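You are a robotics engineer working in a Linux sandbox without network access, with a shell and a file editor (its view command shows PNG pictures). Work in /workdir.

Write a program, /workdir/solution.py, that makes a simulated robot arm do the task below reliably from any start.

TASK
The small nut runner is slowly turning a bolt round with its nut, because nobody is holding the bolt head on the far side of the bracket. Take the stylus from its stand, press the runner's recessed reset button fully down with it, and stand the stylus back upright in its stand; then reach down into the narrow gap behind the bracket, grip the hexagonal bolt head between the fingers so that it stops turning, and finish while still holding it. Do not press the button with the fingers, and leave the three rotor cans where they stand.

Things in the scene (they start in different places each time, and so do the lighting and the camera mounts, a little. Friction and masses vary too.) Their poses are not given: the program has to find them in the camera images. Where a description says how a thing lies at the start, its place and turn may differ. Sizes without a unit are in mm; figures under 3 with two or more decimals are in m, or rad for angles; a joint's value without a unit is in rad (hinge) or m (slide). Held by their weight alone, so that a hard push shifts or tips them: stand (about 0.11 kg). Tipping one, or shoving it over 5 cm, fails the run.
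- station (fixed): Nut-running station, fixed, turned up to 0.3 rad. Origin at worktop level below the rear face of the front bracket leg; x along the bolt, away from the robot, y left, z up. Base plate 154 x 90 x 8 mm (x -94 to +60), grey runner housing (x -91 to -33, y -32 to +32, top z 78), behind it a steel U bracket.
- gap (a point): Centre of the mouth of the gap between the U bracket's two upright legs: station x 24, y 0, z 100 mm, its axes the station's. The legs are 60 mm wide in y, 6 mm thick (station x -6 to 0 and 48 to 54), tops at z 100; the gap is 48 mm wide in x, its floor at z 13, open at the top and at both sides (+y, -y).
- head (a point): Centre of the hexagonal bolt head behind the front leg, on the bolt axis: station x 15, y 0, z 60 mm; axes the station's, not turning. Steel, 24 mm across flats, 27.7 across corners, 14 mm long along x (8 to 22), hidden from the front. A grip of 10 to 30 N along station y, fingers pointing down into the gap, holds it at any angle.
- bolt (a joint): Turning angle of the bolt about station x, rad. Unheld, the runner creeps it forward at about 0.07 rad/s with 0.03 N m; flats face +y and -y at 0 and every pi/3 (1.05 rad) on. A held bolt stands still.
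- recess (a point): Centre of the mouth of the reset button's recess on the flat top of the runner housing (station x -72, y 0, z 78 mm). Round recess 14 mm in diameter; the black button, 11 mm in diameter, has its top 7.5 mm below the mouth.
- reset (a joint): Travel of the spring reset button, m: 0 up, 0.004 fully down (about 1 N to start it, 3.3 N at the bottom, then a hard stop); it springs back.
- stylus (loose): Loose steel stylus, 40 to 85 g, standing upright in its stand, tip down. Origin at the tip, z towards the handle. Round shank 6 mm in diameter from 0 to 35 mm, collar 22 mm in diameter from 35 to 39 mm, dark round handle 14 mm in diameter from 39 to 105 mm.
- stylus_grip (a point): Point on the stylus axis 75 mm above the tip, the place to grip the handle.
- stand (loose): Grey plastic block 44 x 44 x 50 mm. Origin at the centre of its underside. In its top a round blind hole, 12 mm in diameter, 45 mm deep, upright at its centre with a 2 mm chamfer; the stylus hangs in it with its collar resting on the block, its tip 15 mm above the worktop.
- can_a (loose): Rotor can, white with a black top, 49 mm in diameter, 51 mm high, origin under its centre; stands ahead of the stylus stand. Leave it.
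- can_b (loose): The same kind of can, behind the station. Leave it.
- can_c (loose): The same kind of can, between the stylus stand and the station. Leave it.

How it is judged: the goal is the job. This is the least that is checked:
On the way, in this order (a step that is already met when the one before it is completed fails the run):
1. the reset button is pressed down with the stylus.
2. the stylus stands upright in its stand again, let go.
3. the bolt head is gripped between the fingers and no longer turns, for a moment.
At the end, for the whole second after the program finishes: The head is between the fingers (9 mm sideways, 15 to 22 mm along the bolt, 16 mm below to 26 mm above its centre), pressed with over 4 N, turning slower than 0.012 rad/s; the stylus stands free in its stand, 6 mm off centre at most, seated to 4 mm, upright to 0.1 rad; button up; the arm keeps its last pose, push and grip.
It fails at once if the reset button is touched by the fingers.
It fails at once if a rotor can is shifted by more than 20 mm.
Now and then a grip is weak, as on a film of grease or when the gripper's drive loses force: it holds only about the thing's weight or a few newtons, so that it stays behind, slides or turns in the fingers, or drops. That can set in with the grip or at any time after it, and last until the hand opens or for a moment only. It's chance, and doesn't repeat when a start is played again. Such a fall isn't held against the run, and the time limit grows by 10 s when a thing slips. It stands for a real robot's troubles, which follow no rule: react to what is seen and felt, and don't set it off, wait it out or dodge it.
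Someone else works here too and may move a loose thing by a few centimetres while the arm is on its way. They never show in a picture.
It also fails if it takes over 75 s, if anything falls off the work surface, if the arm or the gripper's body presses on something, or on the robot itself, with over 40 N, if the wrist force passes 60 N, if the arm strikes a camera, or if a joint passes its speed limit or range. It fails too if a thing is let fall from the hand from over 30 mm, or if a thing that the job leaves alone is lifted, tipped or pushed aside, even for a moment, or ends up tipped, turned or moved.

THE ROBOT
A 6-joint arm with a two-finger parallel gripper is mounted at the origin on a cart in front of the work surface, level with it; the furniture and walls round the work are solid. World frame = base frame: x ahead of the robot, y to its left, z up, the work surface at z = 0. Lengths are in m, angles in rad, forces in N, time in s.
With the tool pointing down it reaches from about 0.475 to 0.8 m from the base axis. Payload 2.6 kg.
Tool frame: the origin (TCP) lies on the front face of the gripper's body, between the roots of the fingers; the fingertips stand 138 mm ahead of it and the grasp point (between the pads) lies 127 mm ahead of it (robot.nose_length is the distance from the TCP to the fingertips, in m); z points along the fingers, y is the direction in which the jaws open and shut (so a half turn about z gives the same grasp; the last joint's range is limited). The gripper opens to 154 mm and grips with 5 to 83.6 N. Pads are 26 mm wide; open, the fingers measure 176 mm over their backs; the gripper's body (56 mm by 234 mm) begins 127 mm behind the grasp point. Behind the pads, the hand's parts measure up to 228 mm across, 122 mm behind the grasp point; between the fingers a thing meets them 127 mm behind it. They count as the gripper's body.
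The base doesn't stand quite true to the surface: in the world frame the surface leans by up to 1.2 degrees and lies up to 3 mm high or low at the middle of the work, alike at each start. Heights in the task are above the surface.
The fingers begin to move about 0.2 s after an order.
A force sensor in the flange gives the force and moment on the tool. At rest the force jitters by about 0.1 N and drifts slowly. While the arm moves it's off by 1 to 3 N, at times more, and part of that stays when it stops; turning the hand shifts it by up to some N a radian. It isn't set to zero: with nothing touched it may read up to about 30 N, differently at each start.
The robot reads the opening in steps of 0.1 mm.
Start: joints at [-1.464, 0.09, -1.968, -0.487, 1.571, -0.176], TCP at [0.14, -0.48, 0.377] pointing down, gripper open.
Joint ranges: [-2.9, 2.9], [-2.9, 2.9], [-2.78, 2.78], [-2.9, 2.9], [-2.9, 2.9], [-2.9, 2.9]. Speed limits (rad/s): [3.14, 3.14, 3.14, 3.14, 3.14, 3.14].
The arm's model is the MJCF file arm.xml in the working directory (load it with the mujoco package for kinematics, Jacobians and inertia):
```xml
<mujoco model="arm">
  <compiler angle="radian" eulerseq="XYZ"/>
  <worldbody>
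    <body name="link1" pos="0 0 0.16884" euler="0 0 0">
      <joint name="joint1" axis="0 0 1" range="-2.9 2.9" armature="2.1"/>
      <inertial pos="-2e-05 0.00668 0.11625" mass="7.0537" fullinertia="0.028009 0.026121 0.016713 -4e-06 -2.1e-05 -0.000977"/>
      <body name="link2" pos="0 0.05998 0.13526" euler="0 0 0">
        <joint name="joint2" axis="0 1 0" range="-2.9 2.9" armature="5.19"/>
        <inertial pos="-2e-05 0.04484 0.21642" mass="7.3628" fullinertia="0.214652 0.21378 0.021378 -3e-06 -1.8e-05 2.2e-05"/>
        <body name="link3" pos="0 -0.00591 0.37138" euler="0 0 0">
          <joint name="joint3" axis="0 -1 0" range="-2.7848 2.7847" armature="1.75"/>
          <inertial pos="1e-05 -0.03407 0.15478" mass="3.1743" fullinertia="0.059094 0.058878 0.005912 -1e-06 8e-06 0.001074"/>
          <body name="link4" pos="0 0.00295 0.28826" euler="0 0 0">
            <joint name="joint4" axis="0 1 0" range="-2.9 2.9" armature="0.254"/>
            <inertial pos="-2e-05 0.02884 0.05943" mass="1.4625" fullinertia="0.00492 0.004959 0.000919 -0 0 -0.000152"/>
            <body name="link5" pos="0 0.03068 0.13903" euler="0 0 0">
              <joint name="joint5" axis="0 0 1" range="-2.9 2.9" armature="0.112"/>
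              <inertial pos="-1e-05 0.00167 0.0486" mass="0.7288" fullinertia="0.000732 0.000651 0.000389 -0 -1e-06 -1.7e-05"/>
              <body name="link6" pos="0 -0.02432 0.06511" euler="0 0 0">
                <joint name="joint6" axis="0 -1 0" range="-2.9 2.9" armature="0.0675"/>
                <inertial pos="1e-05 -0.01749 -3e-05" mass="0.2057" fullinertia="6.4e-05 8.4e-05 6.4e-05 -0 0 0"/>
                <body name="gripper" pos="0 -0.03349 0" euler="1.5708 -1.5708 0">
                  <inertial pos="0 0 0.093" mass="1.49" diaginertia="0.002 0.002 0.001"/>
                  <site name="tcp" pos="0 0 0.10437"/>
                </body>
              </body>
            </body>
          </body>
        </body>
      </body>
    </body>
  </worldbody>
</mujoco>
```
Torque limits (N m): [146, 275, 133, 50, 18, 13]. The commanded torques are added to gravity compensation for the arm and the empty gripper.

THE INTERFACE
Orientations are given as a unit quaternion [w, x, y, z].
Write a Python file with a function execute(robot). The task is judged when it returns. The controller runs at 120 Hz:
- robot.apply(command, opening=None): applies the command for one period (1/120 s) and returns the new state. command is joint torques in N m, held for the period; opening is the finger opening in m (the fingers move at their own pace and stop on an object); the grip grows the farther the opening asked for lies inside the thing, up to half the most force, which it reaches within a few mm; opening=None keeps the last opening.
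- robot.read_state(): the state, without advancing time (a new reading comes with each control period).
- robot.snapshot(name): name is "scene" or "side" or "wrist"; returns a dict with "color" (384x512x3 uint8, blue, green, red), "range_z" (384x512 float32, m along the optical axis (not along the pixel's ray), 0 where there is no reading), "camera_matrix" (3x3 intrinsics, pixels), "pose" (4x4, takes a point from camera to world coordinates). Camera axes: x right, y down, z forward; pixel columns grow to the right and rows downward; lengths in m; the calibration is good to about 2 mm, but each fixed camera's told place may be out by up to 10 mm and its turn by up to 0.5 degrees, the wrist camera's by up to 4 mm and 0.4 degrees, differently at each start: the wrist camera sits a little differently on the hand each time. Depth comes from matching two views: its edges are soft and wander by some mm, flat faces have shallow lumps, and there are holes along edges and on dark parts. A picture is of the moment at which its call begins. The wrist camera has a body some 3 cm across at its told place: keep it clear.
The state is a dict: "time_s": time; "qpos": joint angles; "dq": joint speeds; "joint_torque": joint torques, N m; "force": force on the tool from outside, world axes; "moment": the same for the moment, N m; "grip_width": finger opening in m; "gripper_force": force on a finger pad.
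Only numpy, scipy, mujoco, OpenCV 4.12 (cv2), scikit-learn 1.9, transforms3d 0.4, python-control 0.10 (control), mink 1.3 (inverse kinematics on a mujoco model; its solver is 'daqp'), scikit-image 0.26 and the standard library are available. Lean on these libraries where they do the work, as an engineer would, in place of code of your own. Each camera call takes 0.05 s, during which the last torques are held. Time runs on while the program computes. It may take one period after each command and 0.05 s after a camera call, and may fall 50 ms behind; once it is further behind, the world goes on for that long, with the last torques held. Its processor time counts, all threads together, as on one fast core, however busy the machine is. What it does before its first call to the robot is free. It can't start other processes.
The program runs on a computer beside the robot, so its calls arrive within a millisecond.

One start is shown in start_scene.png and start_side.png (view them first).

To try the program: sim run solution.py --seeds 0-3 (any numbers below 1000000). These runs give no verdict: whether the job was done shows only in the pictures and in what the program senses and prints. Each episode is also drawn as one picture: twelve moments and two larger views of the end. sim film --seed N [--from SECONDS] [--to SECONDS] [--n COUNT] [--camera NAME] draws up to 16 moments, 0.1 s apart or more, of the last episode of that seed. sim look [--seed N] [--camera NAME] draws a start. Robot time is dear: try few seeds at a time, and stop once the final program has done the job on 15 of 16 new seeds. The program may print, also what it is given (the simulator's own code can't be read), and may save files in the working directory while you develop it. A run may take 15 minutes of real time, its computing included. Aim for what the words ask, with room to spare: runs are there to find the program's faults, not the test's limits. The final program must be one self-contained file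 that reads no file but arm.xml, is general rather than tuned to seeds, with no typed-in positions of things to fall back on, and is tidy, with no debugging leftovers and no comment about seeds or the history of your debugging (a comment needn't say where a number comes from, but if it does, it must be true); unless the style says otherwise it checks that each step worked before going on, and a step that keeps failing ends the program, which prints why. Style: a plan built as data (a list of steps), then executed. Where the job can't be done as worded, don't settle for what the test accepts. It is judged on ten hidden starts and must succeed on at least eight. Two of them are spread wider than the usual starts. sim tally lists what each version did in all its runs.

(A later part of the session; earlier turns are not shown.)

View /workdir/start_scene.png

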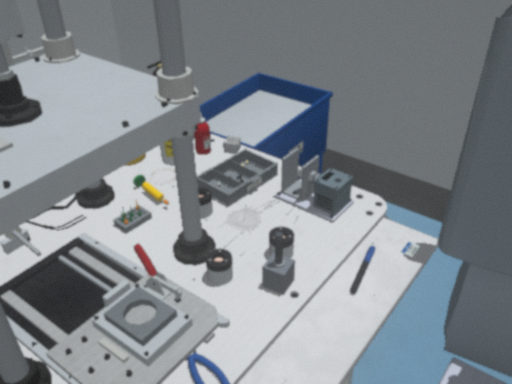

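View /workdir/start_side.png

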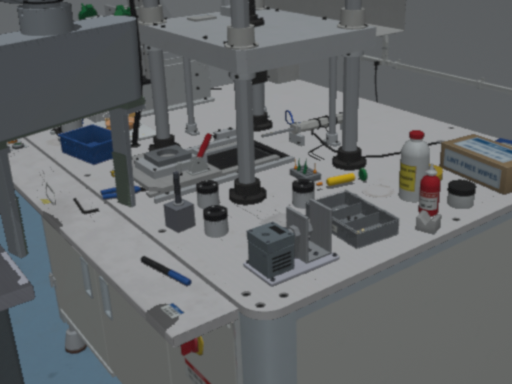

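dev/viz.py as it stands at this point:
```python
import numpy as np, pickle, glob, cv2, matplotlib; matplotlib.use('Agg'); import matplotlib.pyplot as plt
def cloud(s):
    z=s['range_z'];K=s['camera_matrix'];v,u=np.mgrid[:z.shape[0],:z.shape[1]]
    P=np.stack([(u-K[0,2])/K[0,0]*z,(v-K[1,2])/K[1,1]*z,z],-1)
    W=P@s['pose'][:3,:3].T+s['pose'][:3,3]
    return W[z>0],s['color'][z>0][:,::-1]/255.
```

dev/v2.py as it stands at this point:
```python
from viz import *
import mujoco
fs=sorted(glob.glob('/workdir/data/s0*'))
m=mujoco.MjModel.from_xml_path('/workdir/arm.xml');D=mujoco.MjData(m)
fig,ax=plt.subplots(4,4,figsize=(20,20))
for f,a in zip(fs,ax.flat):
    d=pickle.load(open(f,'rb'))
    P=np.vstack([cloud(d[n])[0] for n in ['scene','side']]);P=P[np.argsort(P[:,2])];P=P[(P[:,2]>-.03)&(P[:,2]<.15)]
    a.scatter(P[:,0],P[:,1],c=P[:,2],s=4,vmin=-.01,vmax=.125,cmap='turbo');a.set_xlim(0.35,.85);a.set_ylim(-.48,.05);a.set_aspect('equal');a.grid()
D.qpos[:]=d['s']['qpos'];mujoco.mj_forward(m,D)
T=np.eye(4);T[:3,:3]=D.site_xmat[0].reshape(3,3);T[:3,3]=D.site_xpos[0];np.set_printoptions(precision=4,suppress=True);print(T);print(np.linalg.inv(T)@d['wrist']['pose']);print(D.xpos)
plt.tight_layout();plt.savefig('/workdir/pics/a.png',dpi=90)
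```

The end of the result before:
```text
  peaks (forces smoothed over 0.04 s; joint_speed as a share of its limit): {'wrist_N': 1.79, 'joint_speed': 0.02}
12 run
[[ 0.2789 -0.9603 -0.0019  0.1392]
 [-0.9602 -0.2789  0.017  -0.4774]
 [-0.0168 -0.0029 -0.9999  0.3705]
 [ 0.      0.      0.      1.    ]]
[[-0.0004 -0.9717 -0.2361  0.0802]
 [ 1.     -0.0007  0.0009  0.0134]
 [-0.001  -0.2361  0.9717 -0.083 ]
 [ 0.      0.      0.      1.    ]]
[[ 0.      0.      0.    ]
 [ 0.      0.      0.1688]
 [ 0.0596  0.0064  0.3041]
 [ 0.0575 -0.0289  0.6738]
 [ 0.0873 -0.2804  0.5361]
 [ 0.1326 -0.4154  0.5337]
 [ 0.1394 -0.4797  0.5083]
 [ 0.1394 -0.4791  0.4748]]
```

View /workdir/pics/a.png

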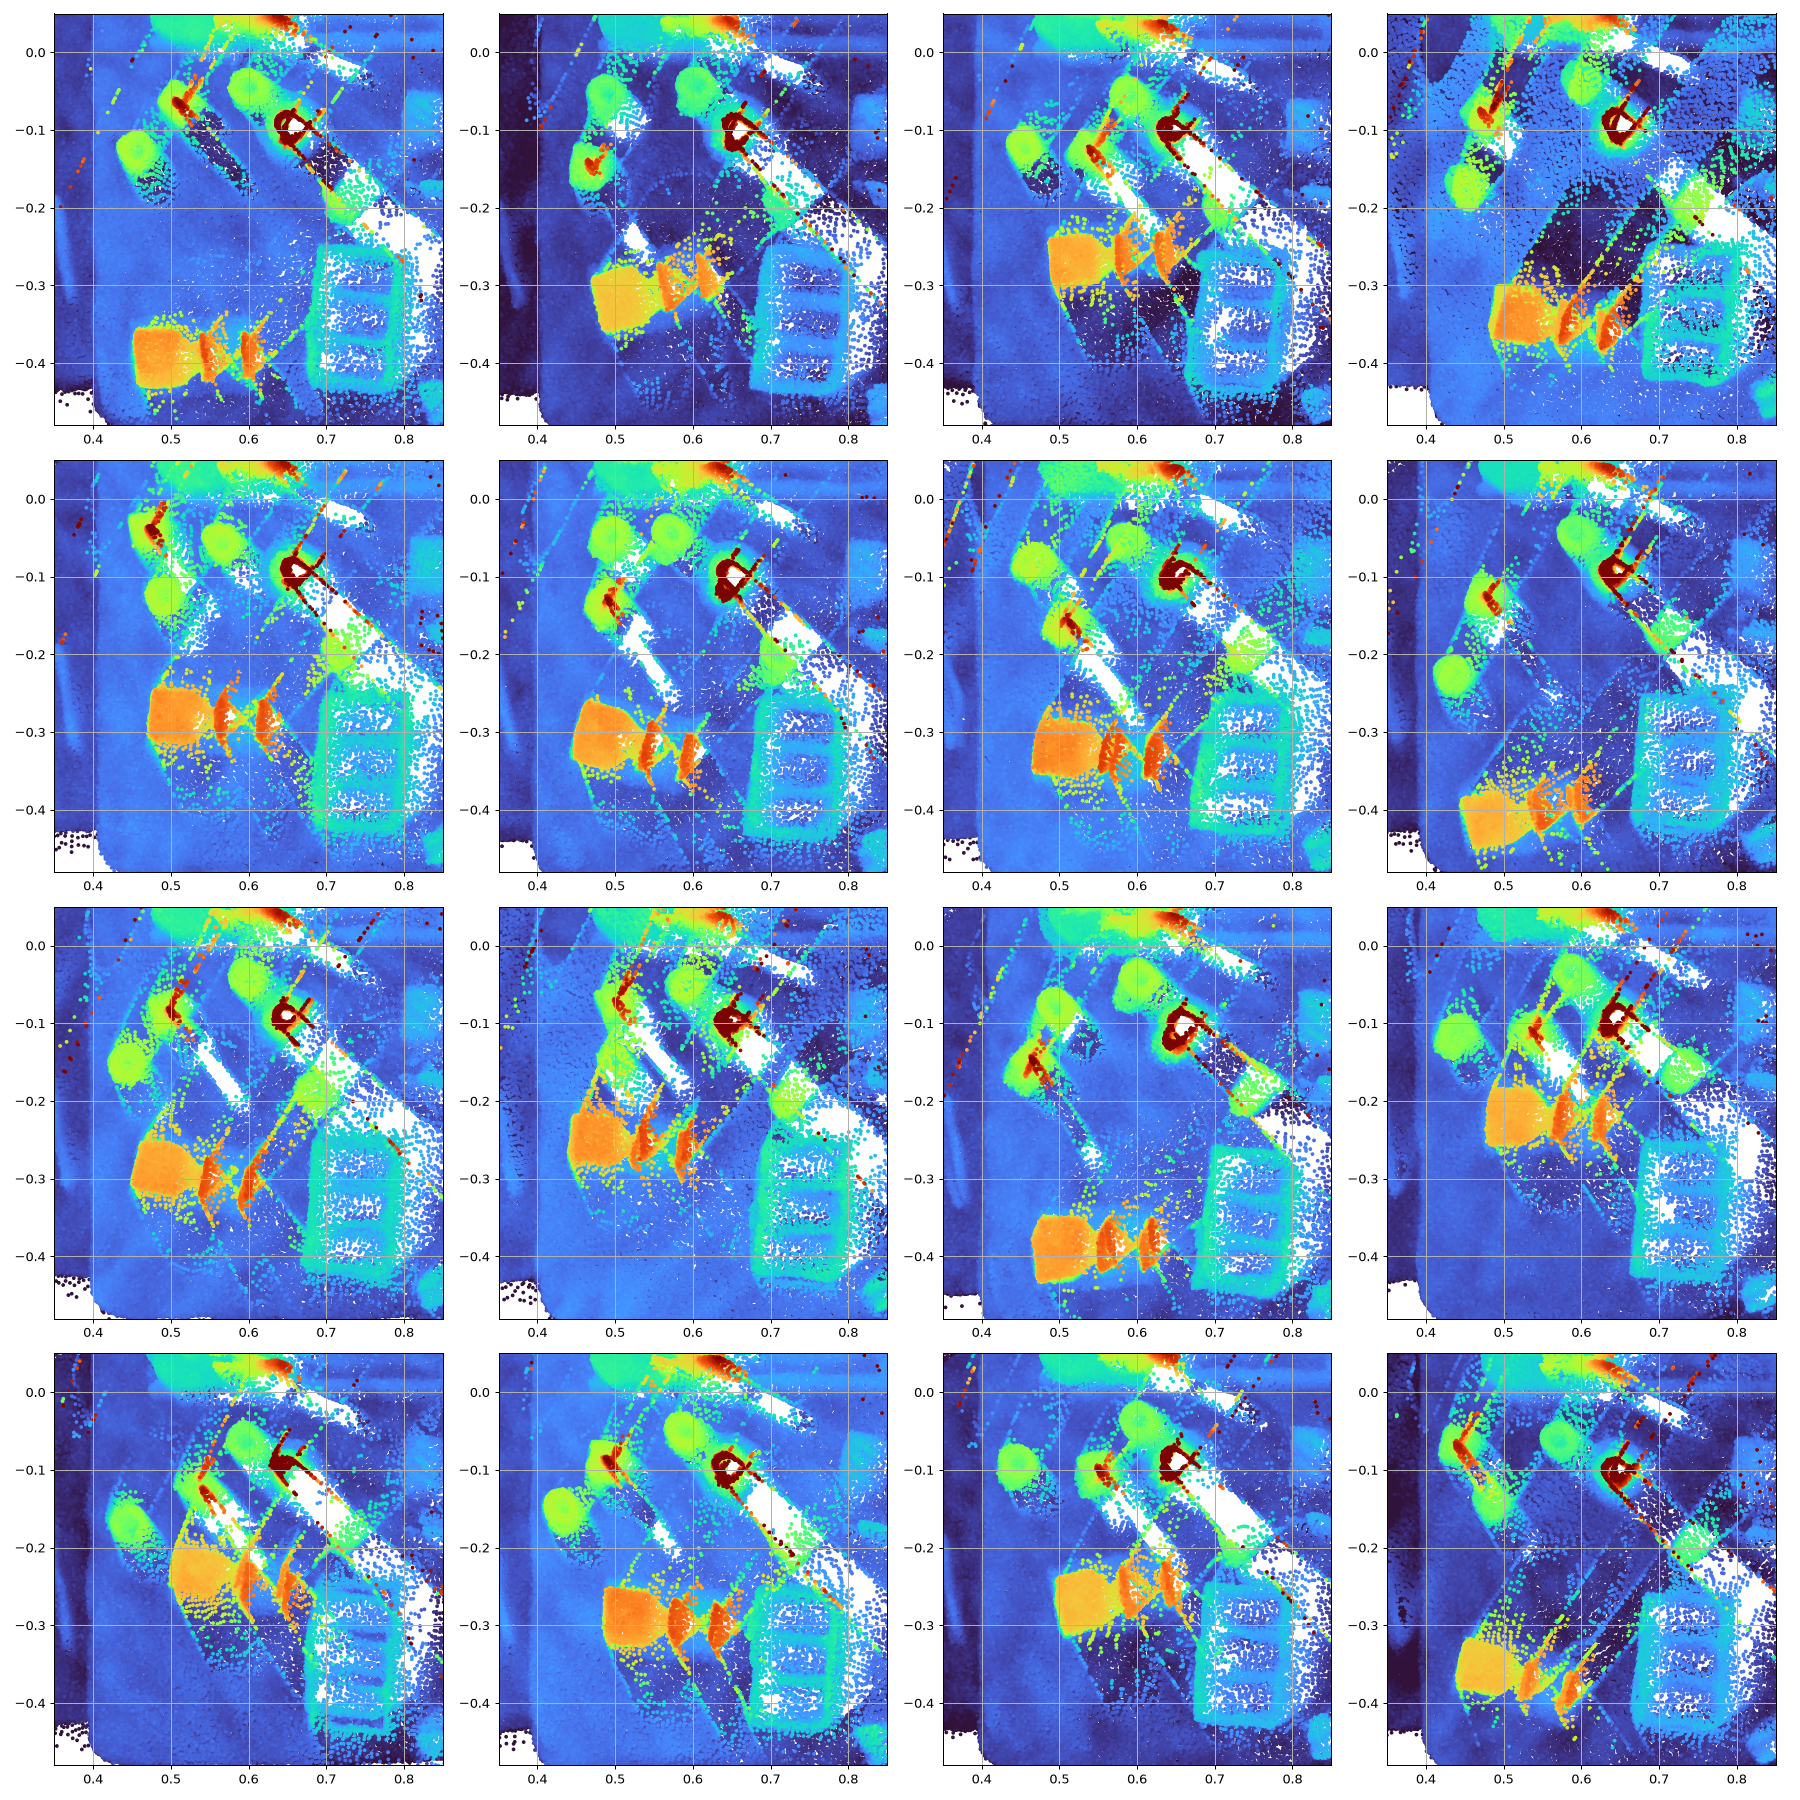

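```bash
cd /workdir; cat > dev/t1.py <<'E'
import numpy as np, pickle, time, mujoco, mink
from scipy.spatial.transform import Rotation as Rot
DT=1/120
m=mujoco.MjModel.from_xml_path('arm.xml');D=mujoco.MjData(m);m.opt.gravity[:]=0
cfg=mink.Configuration(m);task=mink.FrameTask('tcp','site',1.,1.)
def fk(q):
    D.qpos[:]=q;mujoco.mj_kinematics(m,D);return D.site_xpos[0].copy(),D.site_xmat[0].reshape(3,3).copy()
def down(psi): return Rot.from_euler('z',psi).as_matrix()@np.diag([1,-1,-1.])
def ik(p,R,q,n):
    cfg.update(q);task.set_target(mink.SE3.from_rotation_and_translation(mink.SO3.from_matrix(R),p))
    for i in range(n): cfg.integrate_inplace(mink.solve_ik(cfg,[task],1.,'daqp',1e-8),1.)
    return cfg.q.copy()
def execute(robot):
    s=robot.read_state();log=[];pics=[]
    qr=s['qpos'].copy();vr=np.zeros(6);I=np.zeros(6);M=np.zeros((6,6))
    W=[18.]
    def step(q,op=None):
        nonlocal s,qr,vr,I
        v=(q-qr)/DT;a=(v-vr)/DT;qr=q;vr=v;w=W[0]
        e=q-s['qpos'];de=v-s['dq']
        D.qpos[:]=s['qpos'];D.qvel[:]=v;mujoco.mj_forward(m,D);mujoco.mj_fullM(m,D,M)
        I+=e*DT*w/4
        tau=M@(a+w*w*(e+I)+1.6*w*de)+D.qfrc_bias
        log.append(np.r_[s['time_s'],q,v,s['qpos'],s['dq'],tau,s['joint_torque'],s['force'],s['grip_width']])
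        s=robot.apply(tau,op)
    psi=[-1.288]
    def move(p,ps,T,op=None):
        p0,_=fk(qr);ps0=psi[0];n=int(T/DT);R00=fk(qr)[1];dr=Rot.from_matrix(R00@down(ps0).T).as_rotvec()
        for i in range(1,n+1):
            u=i/n;u=u**3*(10-15*u+6*u*u)
            step(ik(p0+u*(np.array(p)-p0),Rot.from_rotvec(dr*(1-u)).as_matrix()@down(ps0+u*(ps-ps0)),qr,2),op)
        psi[0]=ps
        for i in range(60): step(qr)
    def snap():
        nonlocal s
        d={n:robot.snapshot(n) for n in ['wrist']};d['s']=s;d['side']=robot.snapshot('side');d['scene']=robot.snapshot('scene');pics.append(d);s=robot.read_state()
    snap()
    move([.47,-.39,.30],0,2.,0.08);snap()
    move([.54,-.39,.29],0,1.);snap()
    W[0]=25
    move([.47,-.39,.30],-3.14,2.5);snap()
    move([.54,-.39,.29],-3.14,1.);snap()
    move([.50,-.07,.30],-2.95,1.5);snap()
    W[0]=32
    move([.50,-.07,.28],-2.95,1.);snap()
    move([.45,-.2,.36],-2.95,1.,0.0);snap()
    pickle.dump((np.array(log),pics),open('data/t1.pkl','wb'))
E
sim run dev/t1.py --seeds 0; ls pics
```

```text
seed 0: ran (16.0 s)
  peaks (forces smoothed over 0.04 s; joint_speed as a share of its limit): {'wrist_N': 4.64, 'joint_speed': 0.73}
seed 0 drawn, picture: /workdir/pics/film_17_0.png
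1 run
a.png
b.png
film_17_0.png
```

```bash
cd /workdir/dev; cat > v3.py <<'E'
from viz import *
import mujoco
np.set_printoptions(precision=4,suppress=True,linewidth=200)
L,pics=pickle.load(open('../data/t1.pkl','rb'))
m=mujoco.MjModel.from_xml_path('/workdir/arm.xml');D=mujoco.MjData(m)
fig,ax=plt.subplots(6,3,figsize=(22,16));t=L[:,0]
for j in range(6):
    ax[j,0].plot(t,1e3*(L[:,1+j]-L[:,13+j]));ax[j,1].plot(t,L[:,25+j]);ax[j,1].plot(t,L[:,7+j]*5);ax[j,0].grid();ax[j,1].grid()
for j in range(3):ax[j,2].plot(t,L[:,37+j])
ax[3,2].plot(t,L[:,40]);ax[4,2].plot(t[1:],np.diff(t))
plt.tight_layout();plt.savefig('../pics/a.png',dpi=80)
for d in pics:
    D.qpos[:]=d['s']['qpos'];mujoco.mj_forward(m,D);T=np.eye(4);T[:3,:3]=D.site_xmat[0].reshape(3,3);T[:3,3]=D.site_xpos[0];print((np.linalg.inv(T)@d['wrist']['pose'])[:3].ravel())
ims=[]
for d in pics[1:]:
    z=d['wrist']['range_z'];ims.append(np.hstack([d['wrist']['color'],cv2.applyColorMap(np.uint8(np.clip((z-.15)/.3,0,1)*255),cv2.COLORMAP_TURBO)]))
ims.append(np.hstack([pics[6]['side']['color'],pics[6]['scene']['color']]))
cv2.imwrite('../pics/b.png',np.hstack([np.vstack(ims[:4]),np.vstack(ims[4:])]))
E
python v3.py
```

View /workdir/pics/a.png

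View /workdir/pics/b.png

View /workdir/pics/film_17_0.png

```text
[-0.0004 -0.9721 -0.2346  0.0803  1.     -0.0007  0.0011  0.0134 -0.0013 -0.2346  0.9721 -0.0837]
[-0.0004 -0.9721 -0.2346  0.0803  1.     -0.0007  0.0011  0.0134 -0.0012 -0.2346  0.9721 -0.0837]
[-0.0004 -0.9721 -0.2346  0.0803  1.     -0.0007  0.0011  0.0134 -0.0013 -0.2346  0.9721 -0.0837]
[-0.0004 -0.9721 -0.2346  0.0803  1.     -0.0007  0.0011  0.0134 -0.0013 -0.2346  0.9721 -0.0837]
[-0.0004 -0.9721 -0.2346  0.0803  1.     -0.0007  0.0011  0.0134 -0.0013 -0.2346  0.9721 -0.0837]
[-0.0004 -0.9721 -0.2346  0.0803  1.     -0.0007  0.0011  0.0134 -0.0013 -0.2346  0.9721 -0.0837]
[-0.0004 -0.9721 -0.2346  0.0803  1.     -0.0007  0.0011  0.0134 -0.0012 -0.2346  0.9721 -0.0837]
[-0.0004 -0.9721 -0.2346  0.0803  1.     -0.0007  0.0011  0.0134 -0.0013 -0.2346  0.9721 -0.0837]
```

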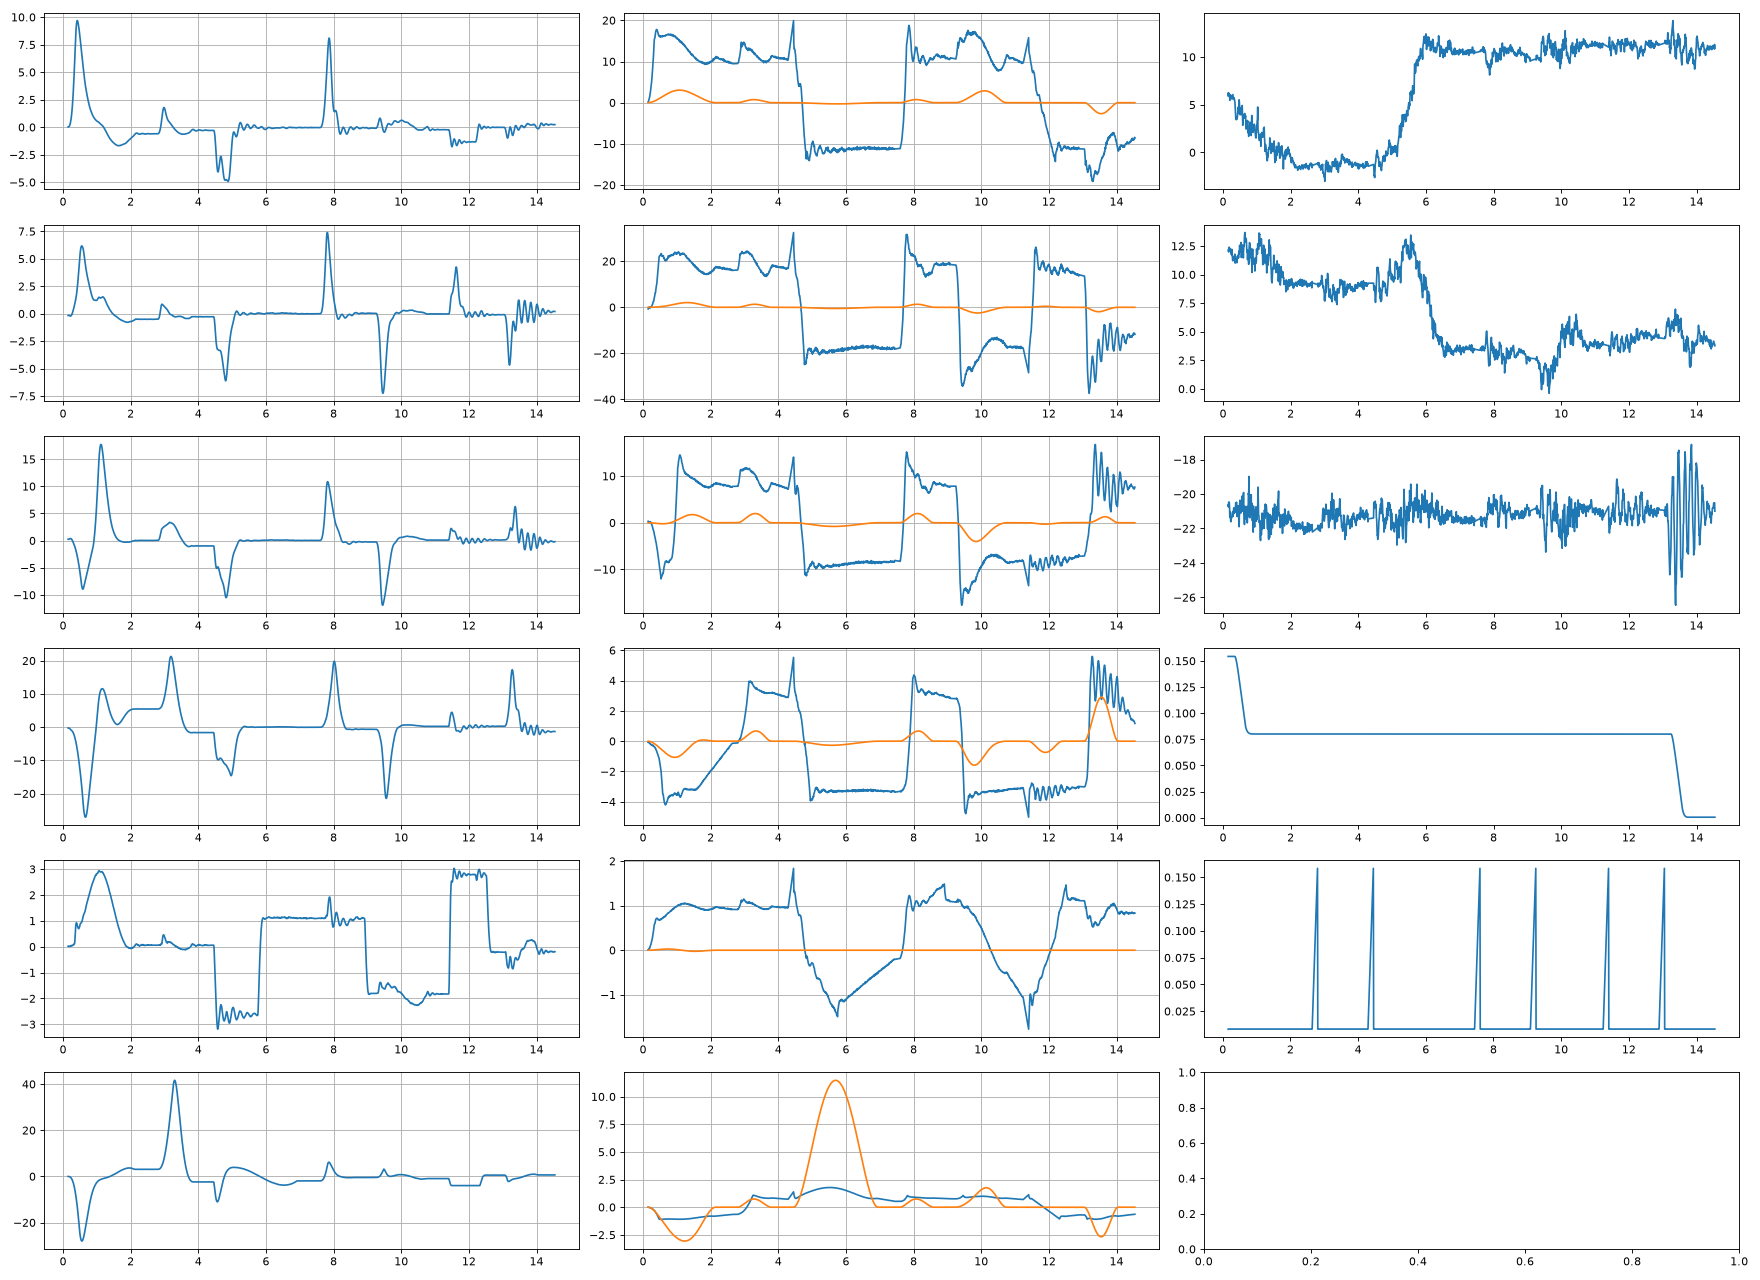

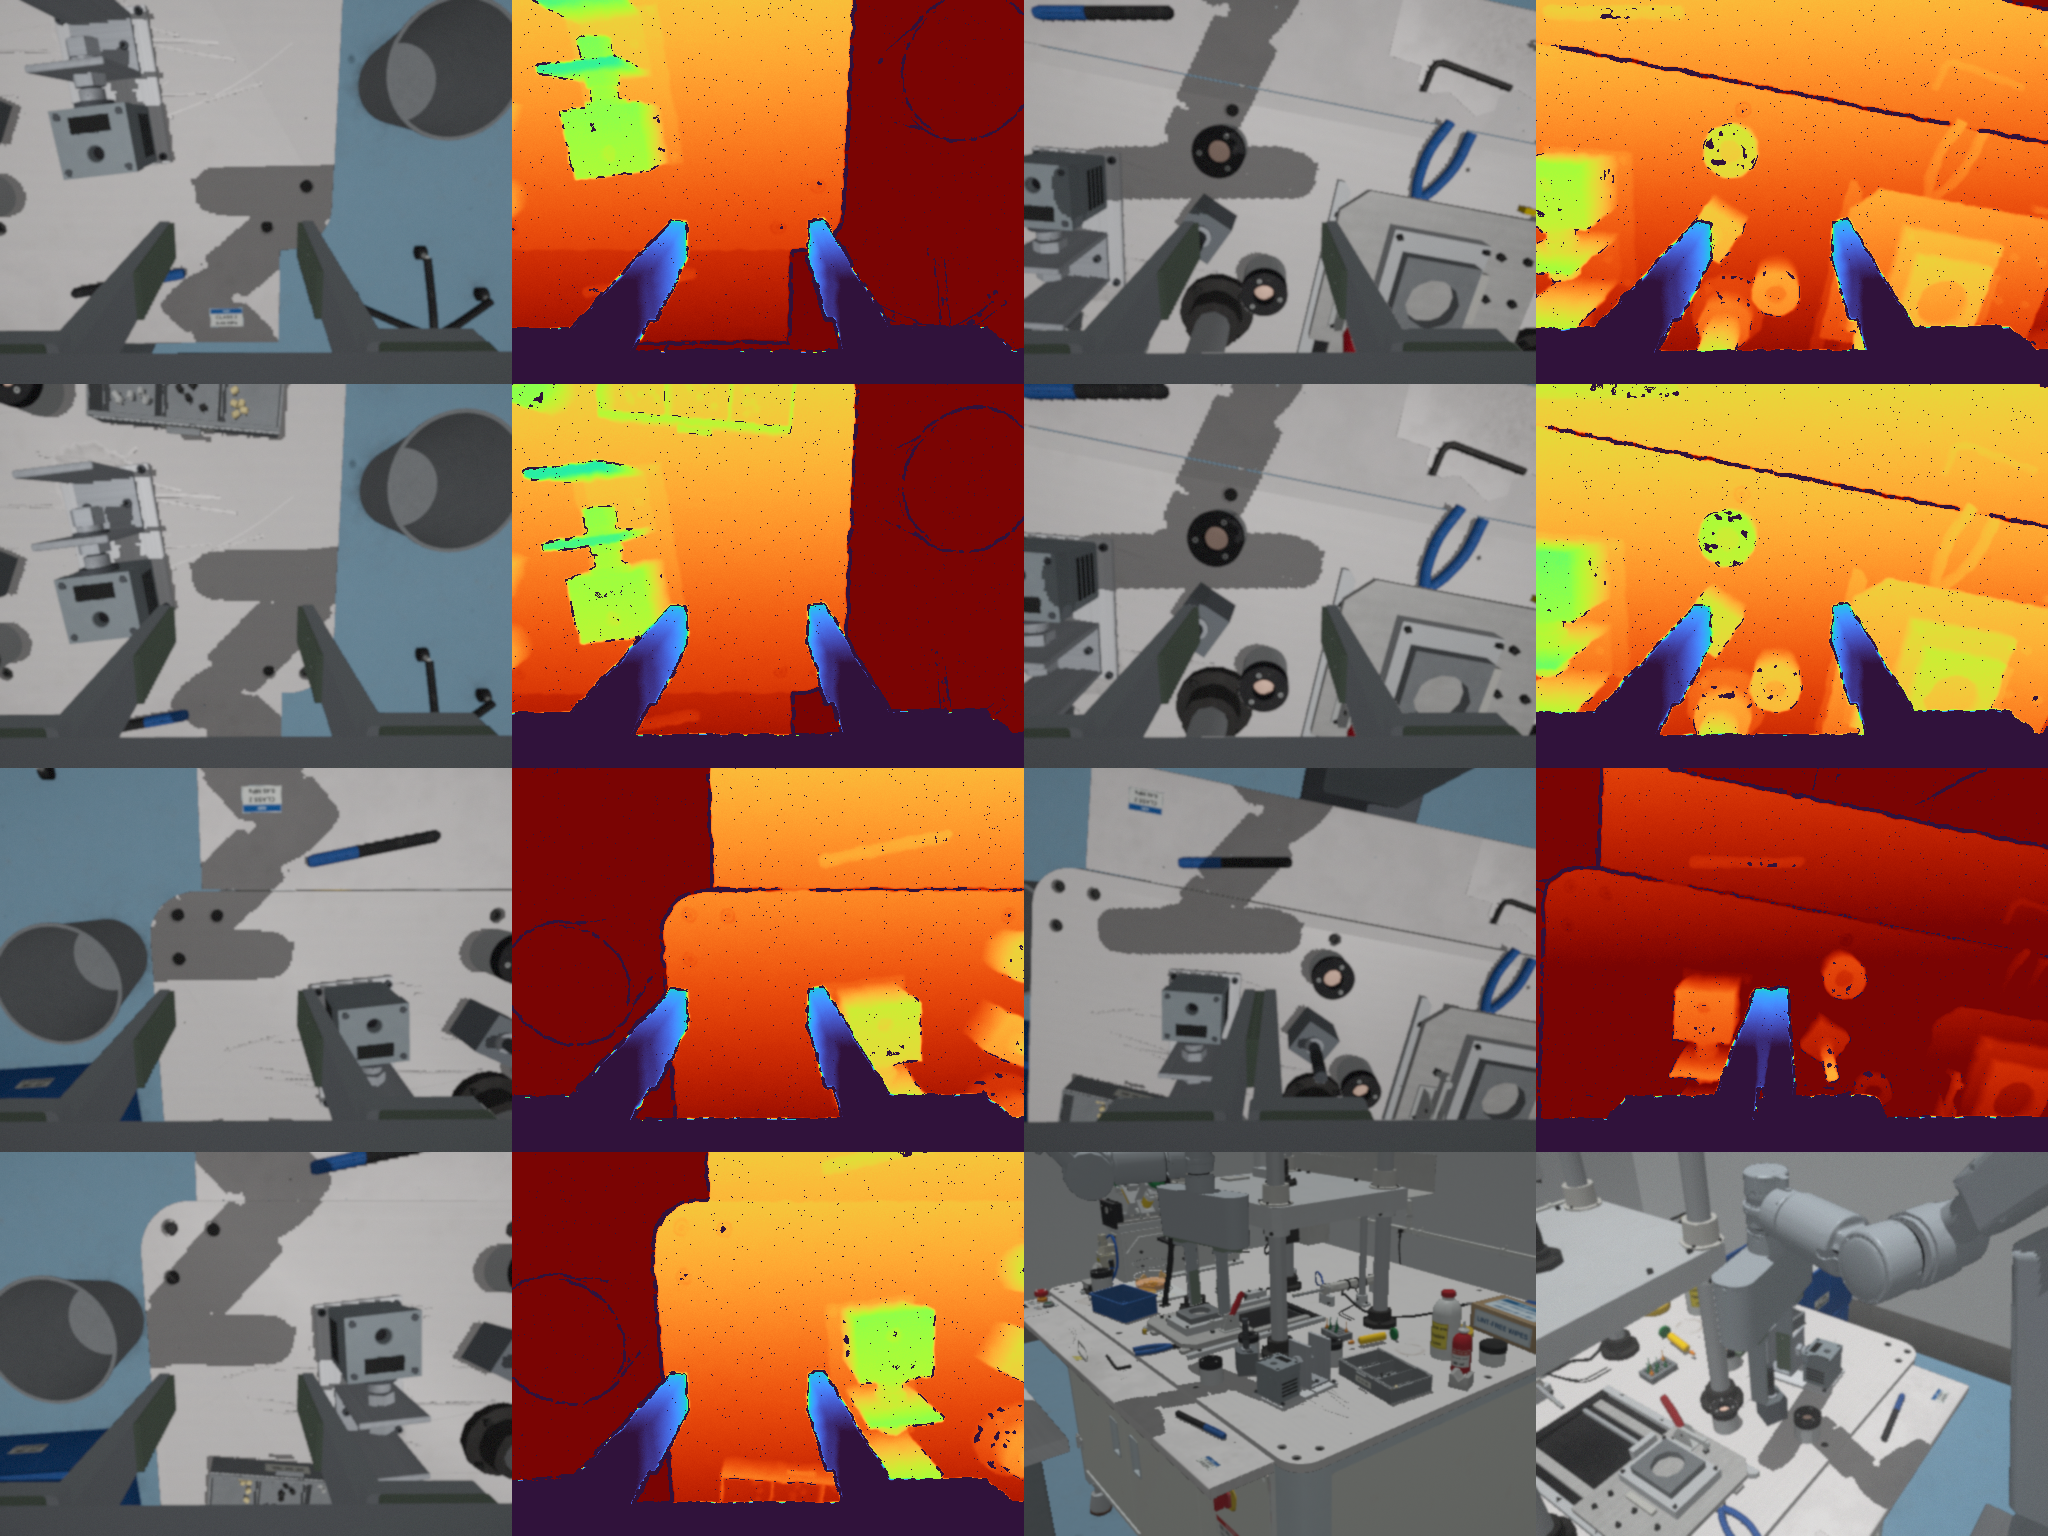

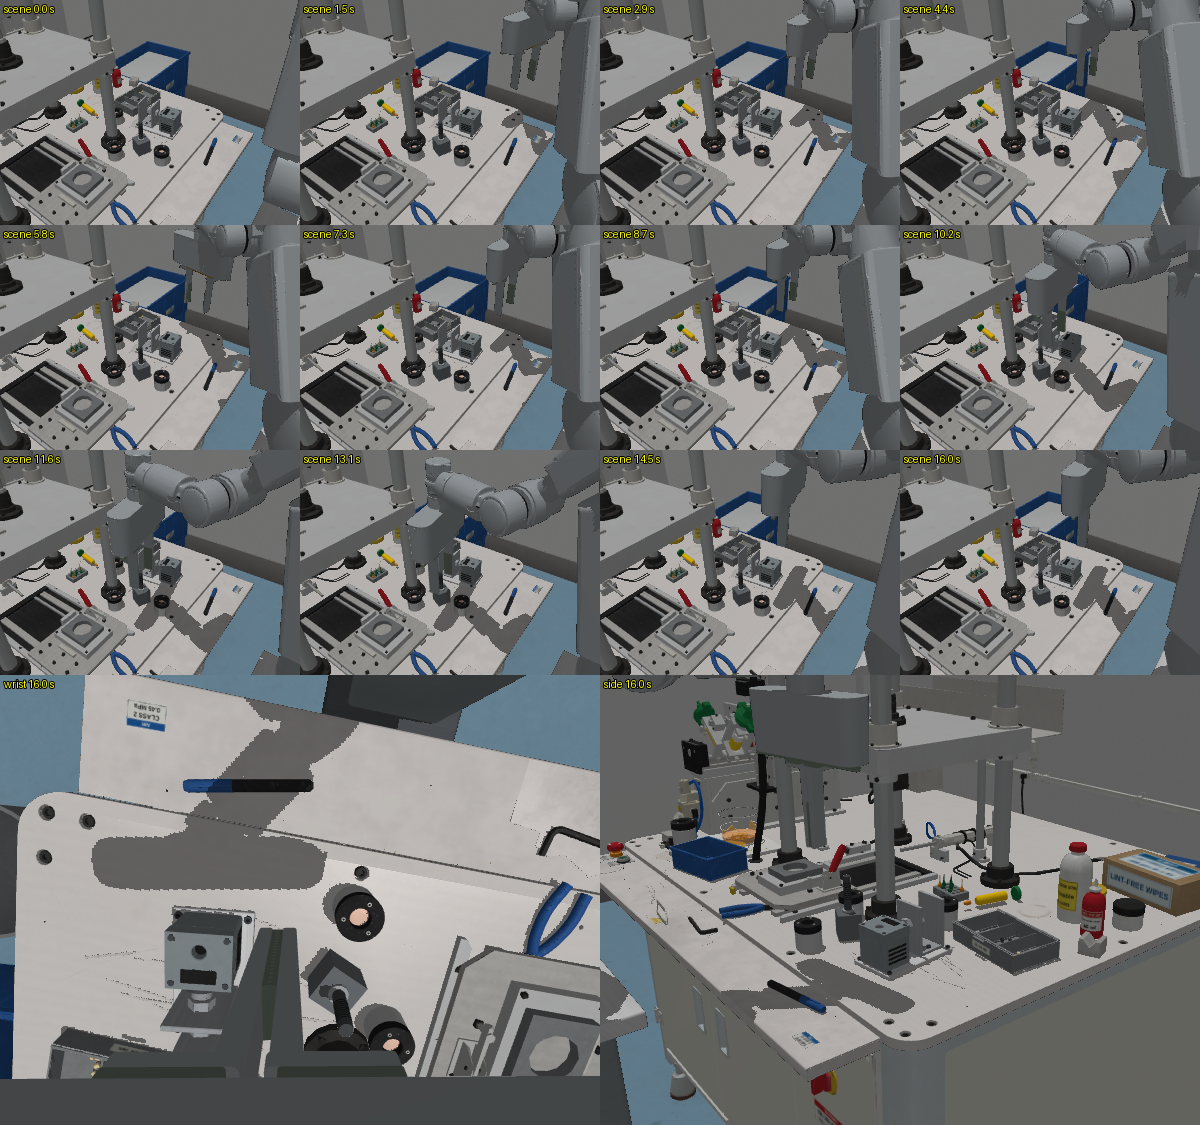

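```bash
cd /workdir/dev; cat > v4.py <<'E'
from viz import *
np.set_printoptions(precision=3,suppress=True,linewidth=200)
L,pics=pickle.load(open('../data/t1.pkl','rb'))
for j in range(6):
    v=L[:,19+j];tau=L[:,25+j];a=np.gradient(L[:,7+j])*120;m=(abs(v)>0.01)&(abs(L[:,7+j])>0.01)&(L[:,0]<13)
    import mujoco
    if j==0:
        mm=mujoco.MjModel.from_xml_path('/workdir/arm.xml');mm.opt.gravity[:]=0;mm.opt.disableflags|=1;D=mujoco.MjData(mm);A=np.gradient(L[:,19:25],axis=0)*120;ID=[]
        for r,aa in zip(L,A):
            D.qpos[:]=r[13:19];D.qvel[:]=r[19:25];D.qacc[:]=aa;mujoco.mj_inverse(mm,D);ID.append(D.qfrc_inverse.copy())
        ID=np.array(ID)
    if m.sum()>5: print(j,np.linalg.lstsq(np.c_[np.sign(v),v,np.ones_like(v)][m],(tau-ID[:,j])[m],rcond=None)[0])
def crop(i,u,v):
    s=pics[i]['wrist'];c=s['color'][v-60:v+60,u-60:u+60];z=s['range_z'][v-60:v+60,u-60:u+60];zc=np.median(z[50:70,50:70])
    return cv2.resize(np.vstack([c,cv2.applyColorMap(np.uint8(np.clip((z-zc)/.06+.5,0,1)*255),cv2.COLORMAP_TURBO)]),None,fx=4,fy=4,interpolation=cv2.INTER_NEAREST)
cv2.imwrite('../pics/b.png',np.hstack([crop(2,100,215),crop(4,385,190),crop(7,290,280),crop(2,90,120)]))
E
python v4.py
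cat > per.py <<'E'
import numpy as np, cv2
class View:
    def __init__(s,shot):
        s.color=shot['color'];s.depth=shot['range_z'];s.K=shot['camera_matrix'];s.R=shot['pose'][:3,:3];s.eye=shot['pose'][:3,3]
    def cloud(s,step=2):
        z=s.depth
        flat=(cv2.dilate(z,np.ones((3,3)))-cv2.erode(z,np.ones((3,3)))<0.025*z)
        v,u=np.mgrid[:z.shape[0]:step,:z.shape[1]:step];z=z[::step,::step];ok=flat[::step,::step]&(z>0)
        u,v,z=u[ok],v[ok],z[ok]
        return np.c_[(u-s.K[0,2])/s.K[0,0]*z,(v-s.K[1,2])/s.K[1,1]*z,z]@s.R.T+s.eye
    def project(s,P):
        c=(P-s.eye)@s.R;z=c[...,2]
        return (c[...,0]/z*s.K[0,0]+s.K[0,2]).astype(np.float32),(c[...,1]/z*s.K[1,1]+s.K[1,2]).astype(np.float32),z
    def behind(s,P):
        u,v,z=s.project(P);d=cv2.remap(s.depth,u,v,cv2.INTER_NEAREST)
        return np.where(d>0,d-z,np.nan)
def fit_plane(P):
    P=P[(abs(P[:,2])<0.03)&(P[:,0]>0.41)&(np.hypot(P[:,0],P[:,1])<0.85)];A=np.c_[P[:,:2],np.ones(len(P))];c=np.array([0,0,np.median(P[:,2])])
    for tol in (.012,.008,.005,.003,.003):
        k=abs(A@c-P[:,2])<tol;c=np.linalg.lstsq(A[k],P[k,2],rcond=None)[0]
    return c
def box(x0,x1,w): return lambda x,y:np.maximum(abs(x-(x0+x1)/2)-(x1-x0)/2,abs(y)-w/2)
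def disc(r): return lambda x,y:np.hypot(x,y)-r
def match(views,planes,layers,xs,ys,yaws,tol,rim):
    X,Y=np.meshgrid(xs,ys);res=xs[1]-xs[0];n=int(0.11/res);kx,ky=np.meshgrid(*[np.arange(-n,n+1)*res]*2)
    S=np.zeros((len(yaws),)+X.shape,np.float32)
    for h,shape,wt in layers:
        on=0;thr=0
        for v,c in zip(views,planes):
            b=v.behind(np.dstack([X,Y,c[0]*X+c[1]*Y+c[2]+h]));on=on+(abs(b)<tol)/len(views);thr=thr+(b>=tol)/len(views)
        E=(on-thr).astype(np.float32)
        for i,a in enumerate(yaws):
            d=shape(kx*np.cos(a)+ky*np.sin(a),-kx*np.sin(a)+ky*np.cos(a));ins=d<=0;out=(d>rim[0])&(d<rim[1])
            S[i]+=wt*cv2.filter2D(E,-1,np.float32(ins/ins.sum()-out/out.sum()),borderType=cv2.BORDER_CONSTANT)/2
    return S/sum(l[2] for l in layers)
legs=lambda x,y:np.minimum(box(-.008,.002,.06)(x,y),box(.046,.056,.06)(x,y))
STATION=[(.078,box(-.091,-.033,.064),1),(.090,legs,1)]
STYLUS=[(.050,disc(.023),1.5),(.075,disc(.007),.5),(.095,disc(.007),.5),(.112,disc(.007),.5)]
E
cat > v5.py <<'E'
from viz import *
from per import *
import time
np.set_printoptions(precision=3,suppress=True,linewidth=200)
cv2.setNumThreads(0)
xs=np.arange(.3,.85,.004);ys=np.arange(-.6,.6,.004)
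for f in sorted(glob.glob('/workdir/data/s0*')):
    d=pickle.load(open(f,'rb'));t=time.time()
    V=[View(d[n]) for n in ['scene','side']];pl=[fit_plane(v.cloud(3)) for v in V];o=[]
    for L,yaws in ((STATION,np.linspace(-.4,.4,9)),(STYLUS,[0])):
        S=match(V,pl,L,xs,ys,yaws,.012,(.008,.02))
        for k in range(2):
            a,i,j=np.unravel_index(S.argmax(),S.shape);o.append(np.array([xs[j],ys[i],yaws[a],S.max()]));S[:,max(0,i-8):i+9,max(0,j-8):j+9]=-1
    print(*o,round(time.time()-t,2),pl[0])
E
python v5.py
```

View /workdir/pics/b.png

```text
0 [11.194  6.168  0.03 ]
1 [17.564 10.574 -0.103]
2 [8.61  3.684 0.013]
3 [ 3.247  1.263 -0.003]
5 [0.835 0.399 0.   ]
[ 0.548 -0.392  0.     0.622] [ 0.544 -0.428 -0.4    0.276] [ 0.512 -0.068  0.     0.533] [ 0.648 -0.108  0.     0.389] 0.13 [-0.005 -0.004  0.009]
[ 0.568 -0.304  0.2    0.726] [ 0.564 -0.34  -0.4    0.364] [ 0.468 -0.144  0.     0.634] [ 0.648 -0.1    0.     0.403] 0.12 [-0.007  0.005  0.001]
[ 0.584 -0.264  0.     0.662] [ 0.576 -0.3   -0.4    0.303] [ 0.54  -0.124  0.     0.548] [ 0.64  -0.096  0.     0.49 ] 0.13 [-0.014  0.007  0.013]
[ 0.58  -0.352 -0.2    0.602] [ 0.572 -0.316  0.3    0.335] [ 0.476 -0.08   0.     0.522] [ 0.64  -0.1    0.     0.434] 0.14 [-0.006  0.01  -0.002]
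[ 0.568 -0.28   0.     0.773] [ 0.56  -0.316 -0.4    0.363] [ 0.472 -0.036  0.     0.582] [ 0.652 -0.092  0.     0.455] 0.13 [-0.005  0.001  0.011]
[ 0.544 -0.316 -0.2    0.701] [ 0.54  -0.28   0.2    0.331] [ 0.492 -0.128  0.     0.602] [ 0.64  -0.092  0.     0.38 ] 0.12 [-0.014  0.002  0.014]
[ 0.572 -0.324 -0.1    0.607] [ 0.564 -0.288  0.4    0.311] [ 0.508 -0.156  0.     0.59 ] [0.644 0.288 0.    0.509] 0.13 [-0.012 -0.002  0.011]
[ 0.544 -0.404  0.2    0.587] [ 0.54  -0.44  -0.3    0.327] [ 0.476 -0.124  0.     0.614] [ 0.436 -0.22   0.     0.436] 0.13 [-0.012  0.005  0.008]
[ 0.548 -0.3   -0.2    0.765] [ 0.54  -0.264  0.4    0.369] [ 0.496 -0.084  0.     0.579] [ 0.64  -0.096  0.     0.536] 0.13 [-0.006  0.004  0.01 ]
[ 0.536 -0.256 -0.1    0.738] [ 0.532 -0.22   0.4    0.376] [ 0.504 -0.072  0.     0.523] [0.64  0.284 0.    0.483] 0.08 [-0.012 -0.001  0.007]
[ 0.564 -0.384  0.     0.593] [ 0.556 -0.42  -0.3    0.299] [ 0.468 -0.152  0.     0.536] [0.648 0.284 0.    0.381] 0.09 [-0.006 -0.004  0.009]
[ 0.576 -0.224  0.     0.74 ] [ 0.572 -0.188  0.4    0.341] [ 0.54  -0.108  0.     0.582] [0.636 0.284 0.    0.404] 0.08 [-0.004  0.006  0.006]
[ 0.596 -0.244 -0.2    0.628] [ 0.592 -0.208  0.3    0.354] [ 0.54  -0.124  0.     0.534] [ 0.64  -0.092  0.     0.525] 0.08 [-0.002 -0.004  0.003]
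[ 0.584 -0.296 -0.1    0.663] [ 0.572 -0.26   0.4    0.312] [ 0.492 -0.088  0.     0.573] [0.64  0.28  0.    0.428] 0.08 [-0.003  0.001  0.011]
[ 0.592 -0.256  0.2    0.74 ] [ 0.588 -0.292 -0.3    0.358] [ 0.552 -0.104  0.     0.567] [0.64  0.288 0.    0.399] 0.08 [-0.005  0.006  0.007]
[ 0.536 -0.372 -0.3    0.663] [ 0.532 -0.336  0.3    0.338] [ 0.44  -0.068  0.     0.626] [ 0.644 -0.096  0.     0.436] 0.08 [-0.008  0.006  0.002]
```

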